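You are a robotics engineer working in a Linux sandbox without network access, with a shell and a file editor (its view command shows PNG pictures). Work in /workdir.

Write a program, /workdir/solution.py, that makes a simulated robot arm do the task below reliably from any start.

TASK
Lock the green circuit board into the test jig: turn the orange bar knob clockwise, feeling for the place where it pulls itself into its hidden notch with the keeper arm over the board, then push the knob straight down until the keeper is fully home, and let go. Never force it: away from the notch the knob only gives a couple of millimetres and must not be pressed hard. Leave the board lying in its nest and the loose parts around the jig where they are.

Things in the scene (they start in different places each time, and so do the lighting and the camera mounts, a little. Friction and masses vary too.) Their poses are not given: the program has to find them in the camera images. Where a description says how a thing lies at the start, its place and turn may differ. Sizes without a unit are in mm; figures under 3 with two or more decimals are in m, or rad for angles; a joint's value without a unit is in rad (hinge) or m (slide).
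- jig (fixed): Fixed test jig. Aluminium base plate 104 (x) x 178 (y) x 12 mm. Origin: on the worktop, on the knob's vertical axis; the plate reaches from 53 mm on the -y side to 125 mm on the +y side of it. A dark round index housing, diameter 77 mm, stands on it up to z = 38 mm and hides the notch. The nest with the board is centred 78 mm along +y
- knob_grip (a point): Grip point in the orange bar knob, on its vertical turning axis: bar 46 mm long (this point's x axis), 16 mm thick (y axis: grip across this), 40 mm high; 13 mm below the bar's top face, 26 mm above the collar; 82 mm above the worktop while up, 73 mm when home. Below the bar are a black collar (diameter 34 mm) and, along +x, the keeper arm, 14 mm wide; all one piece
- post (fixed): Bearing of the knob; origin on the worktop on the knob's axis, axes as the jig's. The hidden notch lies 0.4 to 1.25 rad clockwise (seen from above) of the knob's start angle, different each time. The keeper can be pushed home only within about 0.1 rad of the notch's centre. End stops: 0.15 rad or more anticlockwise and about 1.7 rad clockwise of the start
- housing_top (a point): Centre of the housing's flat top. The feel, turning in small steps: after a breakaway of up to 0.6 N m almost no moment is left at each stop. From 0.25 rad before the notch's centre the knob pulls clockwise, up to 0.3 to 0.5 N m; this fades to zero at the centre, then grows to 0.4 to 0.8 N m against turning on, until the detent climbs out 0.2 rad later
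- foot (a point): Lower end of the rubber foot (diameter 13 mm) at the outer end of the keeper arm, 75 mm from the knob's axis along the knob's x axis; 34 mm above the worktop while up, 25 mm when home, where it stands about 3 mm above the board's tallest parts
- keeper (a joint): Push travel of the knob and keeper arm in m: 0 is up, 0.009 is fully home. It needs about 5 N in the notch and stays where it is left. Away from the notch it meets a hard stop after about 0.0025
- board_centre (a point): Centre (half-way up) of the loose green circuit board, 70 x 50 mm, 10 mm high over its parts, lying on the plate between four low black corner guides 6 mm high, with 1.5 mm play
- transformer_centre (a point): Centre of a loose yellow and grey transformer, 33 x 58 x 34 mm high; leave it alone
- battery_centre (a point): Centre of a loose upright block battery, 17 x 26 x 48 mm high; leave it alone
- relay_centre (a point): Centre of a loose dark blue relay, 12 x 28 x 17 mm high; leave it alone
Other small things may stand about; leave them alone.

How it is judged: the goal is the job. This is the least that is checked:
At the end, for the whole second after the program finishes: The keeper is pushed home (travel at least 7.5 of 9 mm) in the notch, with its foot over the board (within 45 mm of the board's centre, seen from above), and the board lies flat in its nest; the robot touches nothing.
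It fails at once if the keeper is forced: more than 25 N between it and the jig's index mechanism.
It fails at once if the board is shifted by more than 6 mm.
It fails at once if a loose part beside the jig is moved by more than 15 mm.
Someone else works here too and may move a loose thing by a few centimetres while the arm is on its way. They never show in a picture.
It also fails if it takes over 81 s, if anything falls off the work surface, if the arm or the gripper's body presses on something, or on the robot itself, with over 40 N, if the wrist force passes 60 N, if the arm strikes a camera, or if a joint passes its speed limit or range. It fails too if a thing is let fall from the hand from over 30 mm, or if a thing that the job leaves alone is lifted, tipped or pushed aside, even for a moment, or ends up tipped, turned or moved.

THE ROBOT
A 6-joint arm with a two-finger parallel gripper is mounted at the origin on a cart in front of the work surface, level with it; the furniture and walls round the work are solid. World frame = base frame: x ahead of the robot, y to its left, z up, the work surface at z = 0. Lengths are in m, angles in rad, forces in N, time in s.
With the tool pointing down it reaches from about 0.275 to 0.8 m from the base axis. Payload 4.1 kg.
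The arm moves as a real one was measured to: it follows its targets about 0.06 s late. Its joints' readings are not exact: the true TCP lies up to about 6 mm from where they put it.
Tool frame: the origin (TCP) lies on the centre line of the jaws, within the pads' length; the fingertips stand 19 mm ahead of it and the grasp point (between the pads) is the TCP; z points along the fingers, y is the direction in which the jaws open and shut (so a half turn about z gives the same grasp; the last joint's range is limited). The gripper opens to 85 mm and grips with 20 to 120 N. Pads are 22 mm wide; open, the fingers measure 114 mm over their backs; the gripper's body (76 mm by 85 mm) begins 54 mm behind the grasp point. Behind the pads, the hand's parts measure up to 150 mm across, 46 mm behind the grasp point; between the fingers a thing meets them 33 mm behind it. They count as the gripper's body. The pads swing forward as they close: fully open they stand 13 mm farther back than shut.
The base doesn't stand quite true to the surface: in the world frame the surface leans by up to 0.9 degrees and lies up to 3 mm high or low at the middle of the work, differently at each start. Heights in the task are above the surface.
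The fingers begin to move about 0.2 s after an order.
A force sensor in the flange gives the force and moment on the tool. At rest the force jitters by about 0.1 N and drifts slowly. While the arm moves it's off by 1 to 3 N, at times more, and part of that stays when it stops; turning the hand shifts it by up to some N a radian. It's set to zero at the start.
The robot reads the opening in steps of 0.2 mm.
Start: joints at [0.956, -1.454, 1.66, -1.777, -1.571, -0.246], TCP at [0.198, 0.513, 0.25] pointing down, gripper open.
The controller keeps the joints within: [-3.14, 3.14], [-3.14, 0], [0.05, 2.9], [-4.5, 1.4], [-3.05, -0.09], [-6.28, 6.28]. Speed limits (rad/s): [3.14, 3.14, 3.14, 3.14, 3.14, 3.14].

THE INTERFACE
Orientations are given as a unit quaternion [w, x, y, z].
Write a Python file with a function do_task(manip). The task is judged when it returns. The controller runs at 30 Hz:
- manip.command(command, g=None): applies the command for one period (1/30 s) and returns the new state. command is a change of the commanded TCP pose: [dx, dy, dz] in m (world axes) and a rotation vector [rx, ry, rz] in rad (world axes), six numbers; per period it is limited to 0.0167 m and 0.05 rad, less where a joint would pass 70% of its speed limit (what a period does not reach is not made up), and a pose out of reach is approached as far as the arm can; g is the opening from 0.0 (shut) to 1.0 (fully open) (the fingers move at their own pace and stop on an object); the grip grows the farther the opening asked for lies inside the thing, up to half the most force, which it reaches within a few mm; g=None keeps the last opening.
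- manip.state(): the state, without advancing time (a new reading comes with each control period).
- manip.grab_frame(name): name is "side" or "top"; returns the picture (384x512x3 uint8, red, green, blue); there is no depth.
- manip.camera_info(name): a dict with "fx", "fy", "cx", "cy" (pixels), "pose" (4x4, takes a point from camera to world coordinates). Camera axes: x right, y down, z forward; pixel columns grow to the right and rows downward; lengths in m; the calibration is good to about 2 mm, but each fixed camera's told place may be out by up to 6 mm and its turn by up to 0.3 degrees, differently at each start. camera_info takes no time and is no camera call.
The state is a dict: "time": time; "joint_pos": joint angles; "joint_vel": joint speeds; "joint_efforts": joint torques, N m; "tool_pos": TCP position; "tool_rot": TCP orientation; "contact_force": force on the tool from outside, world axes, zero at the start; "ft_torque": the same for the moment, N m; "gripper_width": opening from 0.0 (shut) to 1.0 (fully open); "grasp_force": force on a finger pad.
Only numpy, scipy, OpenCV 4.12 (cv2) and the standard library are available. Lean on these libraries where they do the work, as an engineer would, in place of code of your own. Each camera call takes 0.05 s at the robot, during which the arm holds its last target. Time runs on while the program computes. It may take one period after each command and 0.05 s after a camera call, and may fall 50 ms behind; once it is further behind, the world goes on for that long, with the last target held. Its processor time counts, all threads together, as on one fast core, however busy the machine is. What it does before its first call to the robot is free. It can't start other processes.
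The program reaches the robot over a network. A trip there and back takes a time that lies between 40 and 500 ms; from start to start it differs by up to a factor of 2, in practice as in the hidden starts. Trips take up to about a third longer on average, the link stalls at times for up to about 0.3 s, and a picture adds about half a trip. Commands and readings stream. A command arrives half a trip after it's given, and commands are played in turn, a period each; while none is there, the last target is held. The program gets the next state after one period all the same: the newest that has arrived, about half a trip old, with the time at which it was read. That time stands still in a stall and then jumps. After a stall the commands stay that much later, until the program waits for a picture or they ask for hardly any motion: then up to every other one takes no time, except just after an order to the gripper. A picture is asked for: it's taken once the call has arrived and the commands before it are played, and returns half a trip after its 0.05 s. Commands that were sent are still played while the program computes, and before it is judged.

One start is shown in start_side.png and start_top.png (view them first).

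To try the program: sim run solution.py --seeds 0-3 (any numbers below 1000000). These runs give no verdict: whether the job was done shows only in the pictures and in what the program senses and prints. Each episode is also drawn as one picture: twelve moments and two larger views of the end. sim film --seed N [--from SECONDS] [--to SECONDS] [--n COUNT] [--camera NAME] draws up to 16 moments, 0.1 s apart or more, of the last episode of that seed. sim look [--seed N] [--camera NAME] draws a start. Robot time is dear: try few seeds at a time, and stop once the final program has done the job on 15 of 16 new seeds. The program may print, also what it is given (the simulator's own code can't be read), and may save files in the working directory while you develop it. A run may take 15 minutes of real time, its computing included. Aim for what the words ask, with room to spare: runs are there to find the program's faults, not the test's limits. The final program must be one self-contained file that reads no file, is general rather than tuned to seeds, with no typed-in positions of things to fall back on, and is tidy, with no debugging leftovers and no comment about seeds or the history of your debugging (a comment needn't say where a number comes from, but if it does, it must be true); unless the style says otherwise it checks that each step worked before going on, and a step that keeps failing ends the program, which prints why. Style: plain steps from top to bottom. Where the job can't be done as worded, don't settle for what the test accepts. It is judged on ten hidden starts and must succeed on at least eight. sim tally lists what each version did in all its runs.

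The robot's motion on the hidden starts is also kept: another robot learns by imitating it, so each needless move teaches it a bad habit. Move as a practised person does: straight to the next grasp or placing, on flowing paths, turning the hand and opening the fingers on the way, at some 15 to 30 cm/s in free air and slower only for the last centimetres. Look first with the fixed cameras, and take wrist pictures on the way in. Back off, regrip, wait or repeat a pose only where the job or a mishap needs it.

View /workdir/start_side.png

View /workdir/start_top.png

```bash
cd /workdir; ls -la; sim --help; sim run --help; sim look --help; sim film --help; nproc
```

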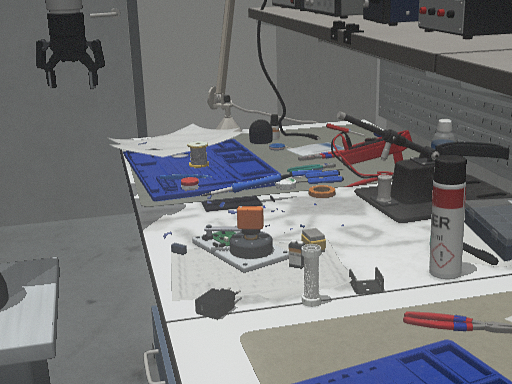

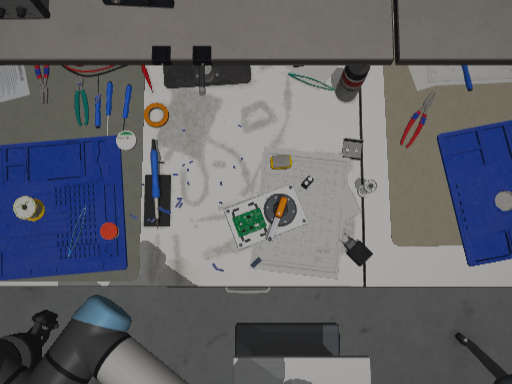

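```text
total 560
drwxr-xr-x  3 agent agent   4096 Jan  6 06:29 .
drwxr-xr-x 23 root  root    4096 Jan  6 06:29 ..
drwxr-xr-x  2 agent agent   4096 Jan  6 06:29 pics
-rw-r--r--  1 agent agent 343620 Jan  1  1970 start_side.png
-rw-r--r--  1 agent agent 215944 Jan  1  1970 start_top.png
usage: sim [-h] {run,look,film,tally} ...

positional arguments:
  {run,look,film,tally}

options:
  -h, --help            show this help message and exit
usage: sim run [-h] [--seeds SEEDS] [--film] program

positional arguments:
  program

options:
  -h, --help     show this help message and exit
  --seeds SEEDS
  --film
usage: sim look [-h] [--seed SEED] [--camera CAMERA]

options:
  -h, --help       show this help message and exit
  --seed SEED
  --camera CAMERA
usage: sim film [-h] [--seed SEED] [--from START] [--to STOP] [--n N]
                [--camera CAMERA]

options:
  -h, --help       show this help message and exit
  --seed SEED
  --from START
  --to STOP
  --n N
  --camera CAMERA
4
```

```bash
cd /workdir; for s in 0 1 2; do sim look --seed $s; done; ls pics; python3 -c "
import cv2
for n,(x,y) in dict(side=(250,240),top=(270,210)).items():
    im=cv2.imread(f'start_{n}.png'); print(im.shape)
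    cv2.imwrite(f'z_{n}.png',cv2.resize(im[y-60:y+60,x-80:x+80],None,fx=7,fy=7,interpolation=cv2.INTER_CUBIC))
"; sim tally
```

View /workdir/z_side.png

View /workdir/z_top.png

```text
picture: /workdir/pics/look_1.png
picture: /workdir/pics/look_2.png
picture: /workdir/pics/look_3.png
look_1.png
look_2.png
look_3.png
(384, 512, 3)
(384, 512, 3)
no runs yet
```

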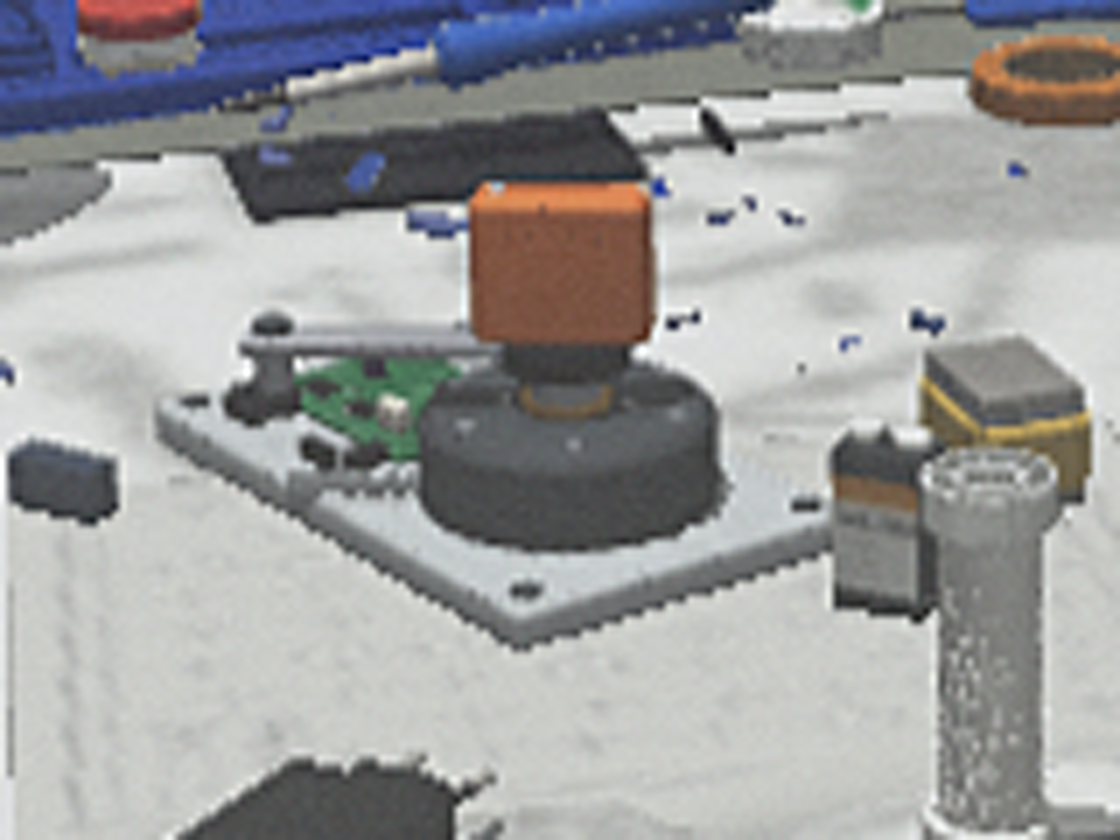

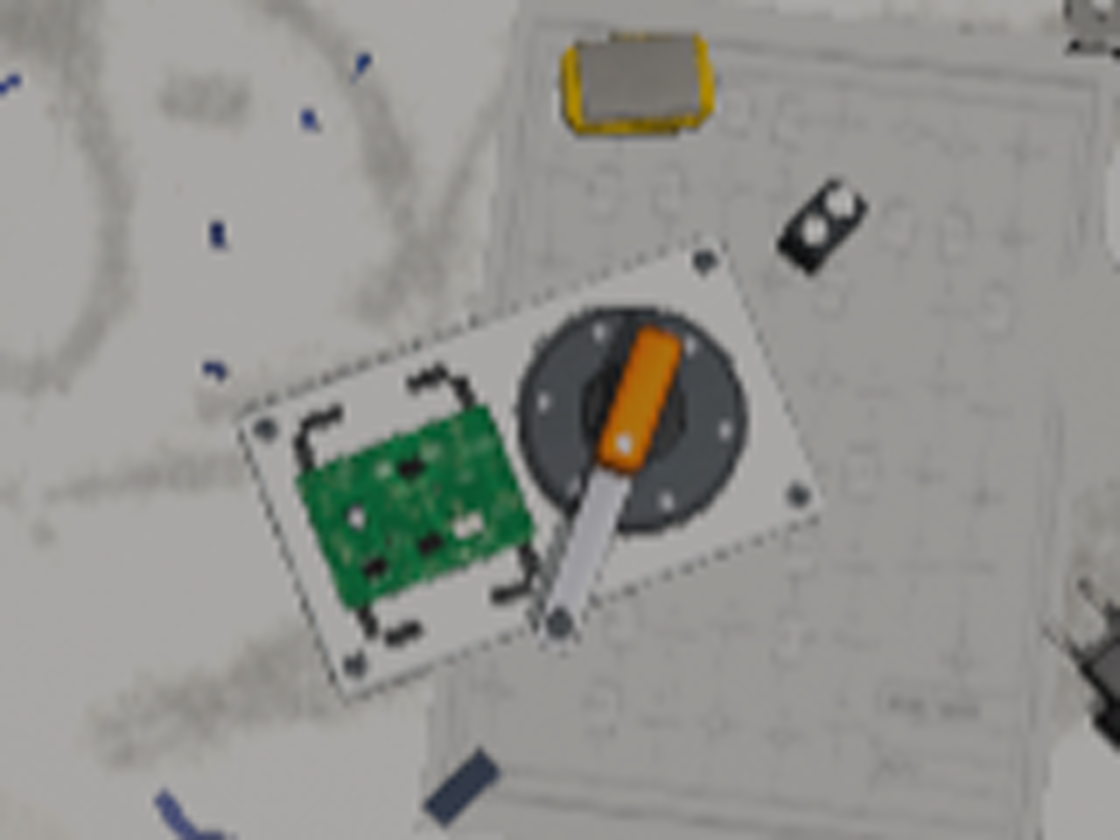

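View /workdir/pics/look_1.png

View /workdir/pics/look_2.png

```bash
cd /workdir; mkdir -p data; cat > grab.py <<'E'
import numpy as np, cv2, pickle, os, time
def do_task(manip):
    s=manip.state()
    d={'state':s}
    for n in ('top','side'):
        d[n]=[manip.grab_frame(n) for _ in range(2)]; d[n+'_info']=manip.camera_info(n)
    k=len(os.listdir('/workdir/data'))
    pickle.dump(d,open(f'/workdir/data/{time.time_ns()}.pkl','wb'))
    print(s, d['top_info'], d['side_info'], manip.state()['time'])
E
sim run grab.py --seeds 0-1; ls data
```

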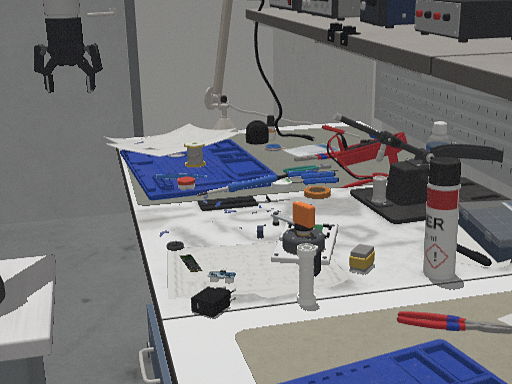

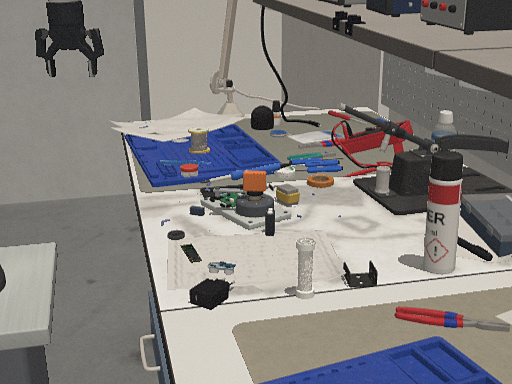

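```text
seed 0: ran (1.97 s)
  peaks (forces smoothed over 0.04 s; joint_speed as a share of its limit): {'wrist_N': 0.02, 'joint_speed': 0.0}
  printed:
    {'time': 0.0, 'joint_pos': array([ 0.955884, -1.453512,  1.660032, -1.777296, -1.5708  , -0.246156]), 'joint_vel': array([ 1.57787214e-03, -8.42001209e-04, -3.61824272e-03, -9.24328960e-04,
           -2.69588526e-03, -1.77570230e-05]), 'joint_efforts': array([-4.24062397e-02, -2.82031321e+01, -2.26340700e+01, -2.51385772e+00,
           -8.94933025e-03,  1.84878300e-03]), 'tool_pos': array([0.19825588, 0.5129935 , 0.25029665]), 'tool_rot': array([ 5.25357370e-06,  8.24759250e-01,  5.65484022e-01, -8.89200315e-06]), 'contact_force': array([0., 0., 0.]), 'ft_torque': array([-9.06042205e-05, -1.27483033e-03,  7.71158123e-04]), 'grasp_force': 0.0, 'gripper_width': 1.0001405152224825} {'fx': 576.7990081768069, 'fy': 576.7990081768069, 'cx': 254.52371559762878, 'cy': 193.0853760653332, 'pose': array([[ 0.00264969, -0.9927129 ,  0.1204744 ,  0.37671734],
           [-0.99997607, -0.00186038,  0.00666368,  0.11764069],
           [-0.006391  , -0.12048918, -0.99269407,  1.38538536],
           [ 0.        ,  0.        ,  0.        ,  1.        ]])} {'fx': 707.2456070326417, 'fy': 707.2456070326417, 'cx': 254.54972126956676, 'cy': 202.79247300276637, 'pose': array([[ 0.97091574, -0.09767586,  0.21859105,  0.23163077],
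           [-0.23816172, -0.30048373,  0.92357378, -1.10868582],
           [-0.02452781, -0.94877234, -0.31500703,  0.49497237],
           [ 0.        ,  0.        ,  0.        ,  1.        ]])} 0.6333
seed 1: ran (2.08 s)
  peaks (forces smoothed over 0.04 s; joint_speed as a share of its limit): {'wrist_N': 0.02, 'joint_speed': 0.0}
  printed:
    {'time': 0.0, 'joint_pos': array([ 0.955908, -1.453488,  1.660008, -1.77732 , -1.570788, -0.246084]), 'joint_vel': array([-0.00060504,  0.00063756, -0.00286058, -0.00012287,  0.00348009,
            0.00267713]), 'joint_efforts': array([-4.03552197e-01, -2.76429704e+01, -2.27151250e+01, -2.53665808e+00,
           -1.11497586e-02,  4.31322425e-03]), 'tool_pos': array([0.19825044, 0.51301328, 0.25029786]), 'tool_rot': array([-4.54215614e-06,  8.24772822e-01,  5.65464227e-01,  2.75326805e-07]), 'contact_force': array([0., 0., 0.]), 'ft_torque': array([0.01477601, 0.0098501 , 0.00556776]), 'grasp_force': 0.0, 'gripper_width': 1.0001405152224825} {'fx': 576.7990081768069, 'fy': 576.7990081768069, 'cx': 254.52371559762878, 'cy': 193.0853760653332, 'pose': array([[-0.01916528, -0.99629086,  0.08388816,  0.39325979],
           [-0.9997992 ,  0.01860624, -0.00744091,  0.11964875],
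           [ 0.00585247, -0.08401393, -0.99644739,  1.37968677],
           [ 0.        ,  0.        ,  0.        ,  1.        ]])} {'fx': 707.2456070326417, 'fy': 707.2456070326417, 'cx': 254.54972126956676, 'cy': 202.79247300276637, 'pose': array([[ 0.97419422, -0.10095527,  0.20187535,  0.2556455 ],
           [-0.22458265, -0.34422014,  0.91163322, -1.09908535],
           [-0.02254461, -0.93344551, -0.35801007,  0.52983083],
           [ 0.        ,  0.        ,  0.        ,  1.        ]])} 0.7333
2 run
1799217060372486393.pkl
1799217060642212236.pkl
```

```bash
cd /workdir; sed -i '/print/d' grab.py; sim run grab.py --seeds 2-11 | tail -1; cat > mont.py <<'E'
import pickle,glob,cv2,numpy as np
D=[pickle.load(open(f,'rb')) for f in sorted(glob.glob('data/*.pkl'))]
for n,(x0,x1,y0,y1),k in (('top',(170,370,130,290),2.4),('side',(150,380,160,320),2.1)):
    t=[cv2.resize(d[n][0][y0:y1,x0:x1,::-1],None,fx=k,fy=k,interpolation=cv2.INTER_CUBIC) for d in D]
    cv2.imwrite(f'm_{n}.png',np.vstack([np.hstack(t[i:i+4]) for i in range(0,12,4)]))
E
python3 mont.py
```

View /workdir/m_top.png

View /workdir/m_side.png

```text
10 run
```

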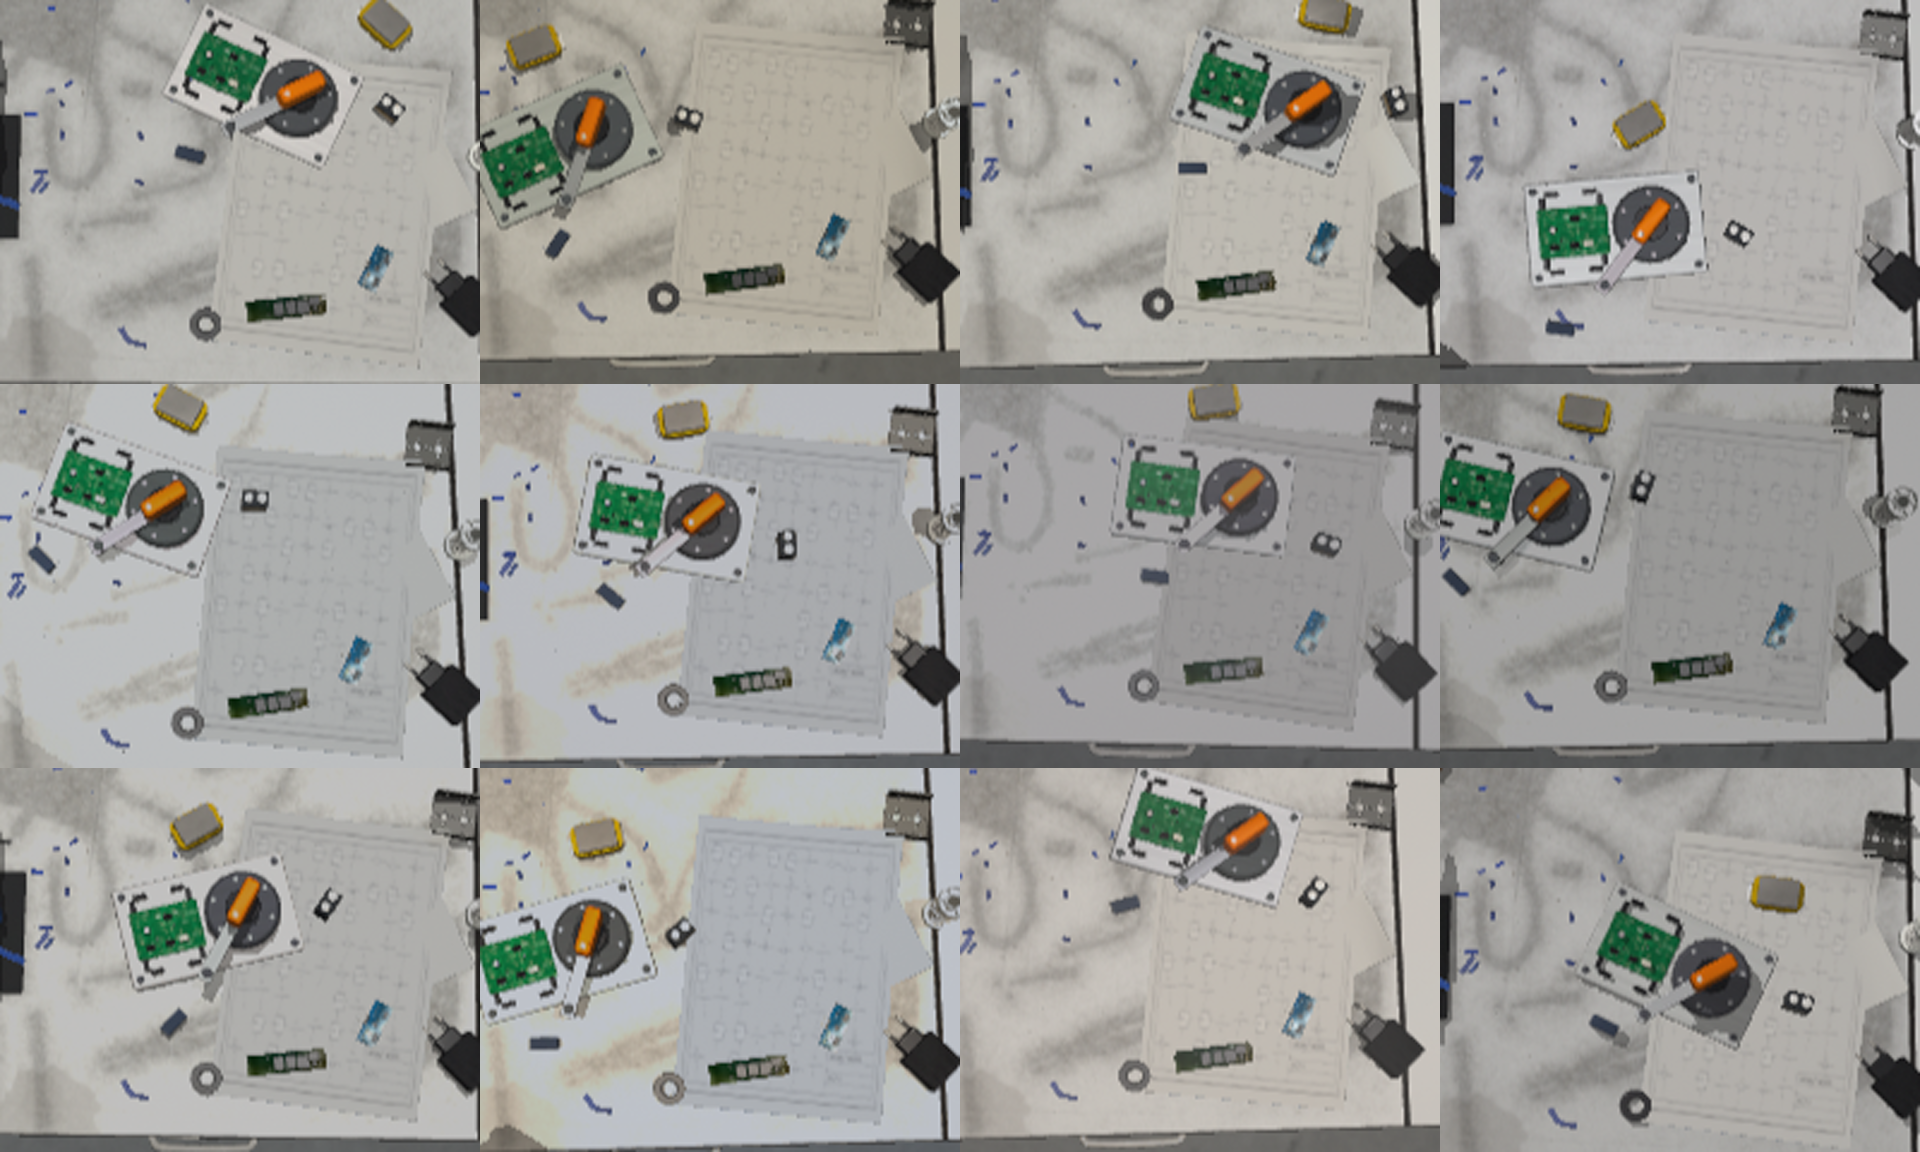

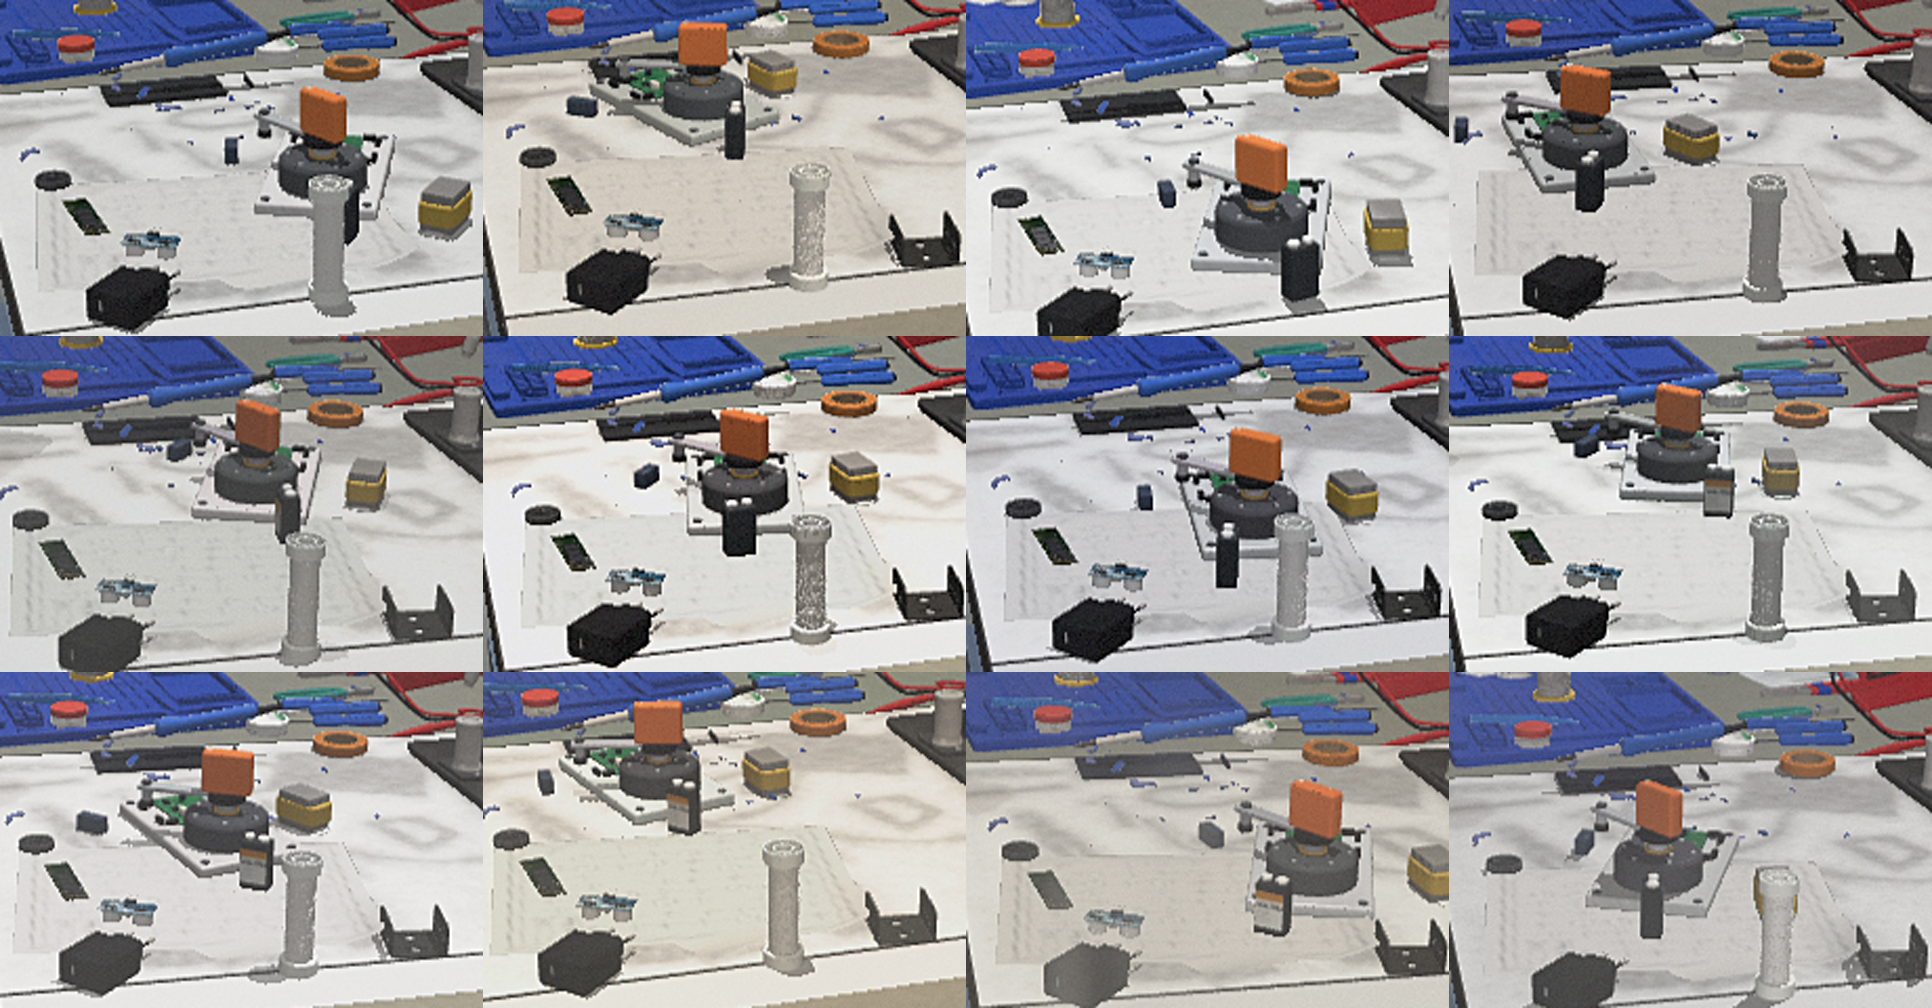

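```bash
cd /workdir; cat > hs.py <<'E'
import pickle,glob,cv2,numpy as np
D=[pickle.load(open(f,'rb')) for f in sorted(glob.glob('data/*.pkl'))]
for n in ('top','side'):
  for i,d in enumerate(D):
    hsv=cv2.cvtColor(d[n][0],cv2.COLOR_RGB2HSV)
    m=cv2.inRange(hsv,(4,100,60),(21,255,255))
    k,l,st,c=cv2.connectedComponentsWithStats(m)
    print(n,i,[(c[j].round().astype(int).tolist(),int(st[j,4]),np.percentile(hsv[l==j],[10,50,90],axis=0).T.astype(int).tolist()) for j in range(1,k) if st[j,4]>70 and 150<c[j,0]<380 and 130<c[j,1]<300])
E
python3 hs.py
```

```text
top 0 [([295, 167], 191, [[12, 14, 15], [162, 240, 243], [90, 193, 218]])]
top 1 [([216, 180], 177, [[13, 14, 14], [174, 241, 243], [85, 182, 206]])]
top 2 [([315, 171], 170, [[12, 14, 14], [168, 241, 243], [81, 195, 216]])]
top 3 [([258, 221], 146, [[11, 14, 15], [177, 238, 243], [129, 205, 224]])]
top 4 [([238, 178], 180, [[12, 15, 19], [173, 234, 242], [75, 187, 194]])]
top 5 [([263, 184], 163, [[11, 15, 19], [184, 235, 241], [79, 187, 189]])]
top 6 [([287, 173], 143, [[10, 15, 18], [137, 178, 184], [123, 169, 169]])]
top 7 [([215, 177], 169, [[13, 15, 18], [192, 237, 240], [78, 165, 170]])]
top 8 [([271, 185], 157, [[12, 16, 19], [158, 219, 242], [83, 195, 196]])]
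top 9 [([215, 197], 165, [[13, 16, 20], [170, 242, 242], [86, 193, 194]])]
top 10 [([289, 157], 170, [[10, 12, 13], [143, 212, 229], [105, 189, 219]])]
top 11 [([284, 214], 168, [[11, 14, 14], [176, 240, 242], [86, 174, 194]])]
side 0 [([317, 192], 234, [[13, 14, 15], [129, 164, 183], [94, 130, 187]]), ([304, 214], 504, [[10, 11, 12], [164, 175, 185], [125, 131, 212]])]
side 1 [([254, 181], 473, [[10, 11, 11], [170, 178, 186], [148, 160, 216]]), ([320, 181], 242, [[12, 13, 14], [130, 169, 185], [109, 142, 190]]), ([287, 196], 166, [[20, 21, 21], [141, 152, 163], [109, 136, 167]])]
side 2 [([314, 199], 236, [[13, 14, 15], [129, 165, 179], [105, 144, 202]]), ([290, 237], 577, [[10, 11, 12], [166, 174, 183], [143, 151, 221]])]
side 3 [([315, 191], 232, [[13, 14, 15], [133, 166, 190], [81, 128, 191]]), ([215, 202], 518, [[10, 10, 11], [164, 176, 186], [113, 121, 210]])]
side 4 [([272, 202], 430, [[8, 9, 10], [130, 139, 164], [110, 116, 200]]), ([309, 197], 235, [[11, 12, 14], [111, 135, 162], [88, 133, 193]]), ([323, 233], 127, [[19, 21, 21], [104, 113, 135], [108, 116, 167]])]
side 5 [([324, 192], 231, [[12, 13, 14], [139, 171, 193], [80, 151, 226]]), ([274, 207], 493, [[9, 10, 11], [167, 178, 190], [106, 124, 223]]), ([326, 229], 199, [[20, 21, 21], [132, 154, 164], [85, 109, 187]])]
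side 6 [([319, 191], 233, [[13, 14, 15], [125, 169, 190], [95, 133, 183]]), ([287, 216], 542, [[10, 11, 12], [169, 177, 187], [133, 139, 214]])]
side 7 [([259, 194], 431, [[9, 10, 11], [132, 144, 166], [107, 118, 211]]), ([318, 195], 130, [[12, 13, 14], [107, 133, 155], [135, 189, 211]])]
side 8 [([312, 194], 216, [[11, 12, 14], [108, 131, 159], [101, 149, 212]]), ([258, 207], 516, [[8, 9, 10], [131, 140, 163], [128, 133, 222]]), ([295, 226], 164, [[20, 21, 21], [102, 109, 133], [108, 116, 169]])]
side 9 [([233, 184], 458, [[8, 9, 10], [147, 152, 162], [151, 158, 224]]), ([309, 184], 239, [[11, 12, 13], [113, 133, 159], [107, 153, 212]]), ([285, 210], 182, [[19, 20, 20], [104, 117, 136], [109, 136, 186]])]
side 10 [([323, 198], 236, [[11, 12, 13], [117, 138, 153], [119, 142, 180]]), ([316, 225], 566, [[8, 9, 10], [141, 147, 161], [151, 161, 210]]), ([373, 258], 255, [[20, 21, 21], [110, 122, 135], [124, 145, 176]])]
side 11 [([320, 204], 221, [[11, 12, 13], [111, 128, 150], [125, 145, 178]]), ([250, 225], 496, [[8, 9, 10], [131, 138, 153], [142, 147, 177]])]
```

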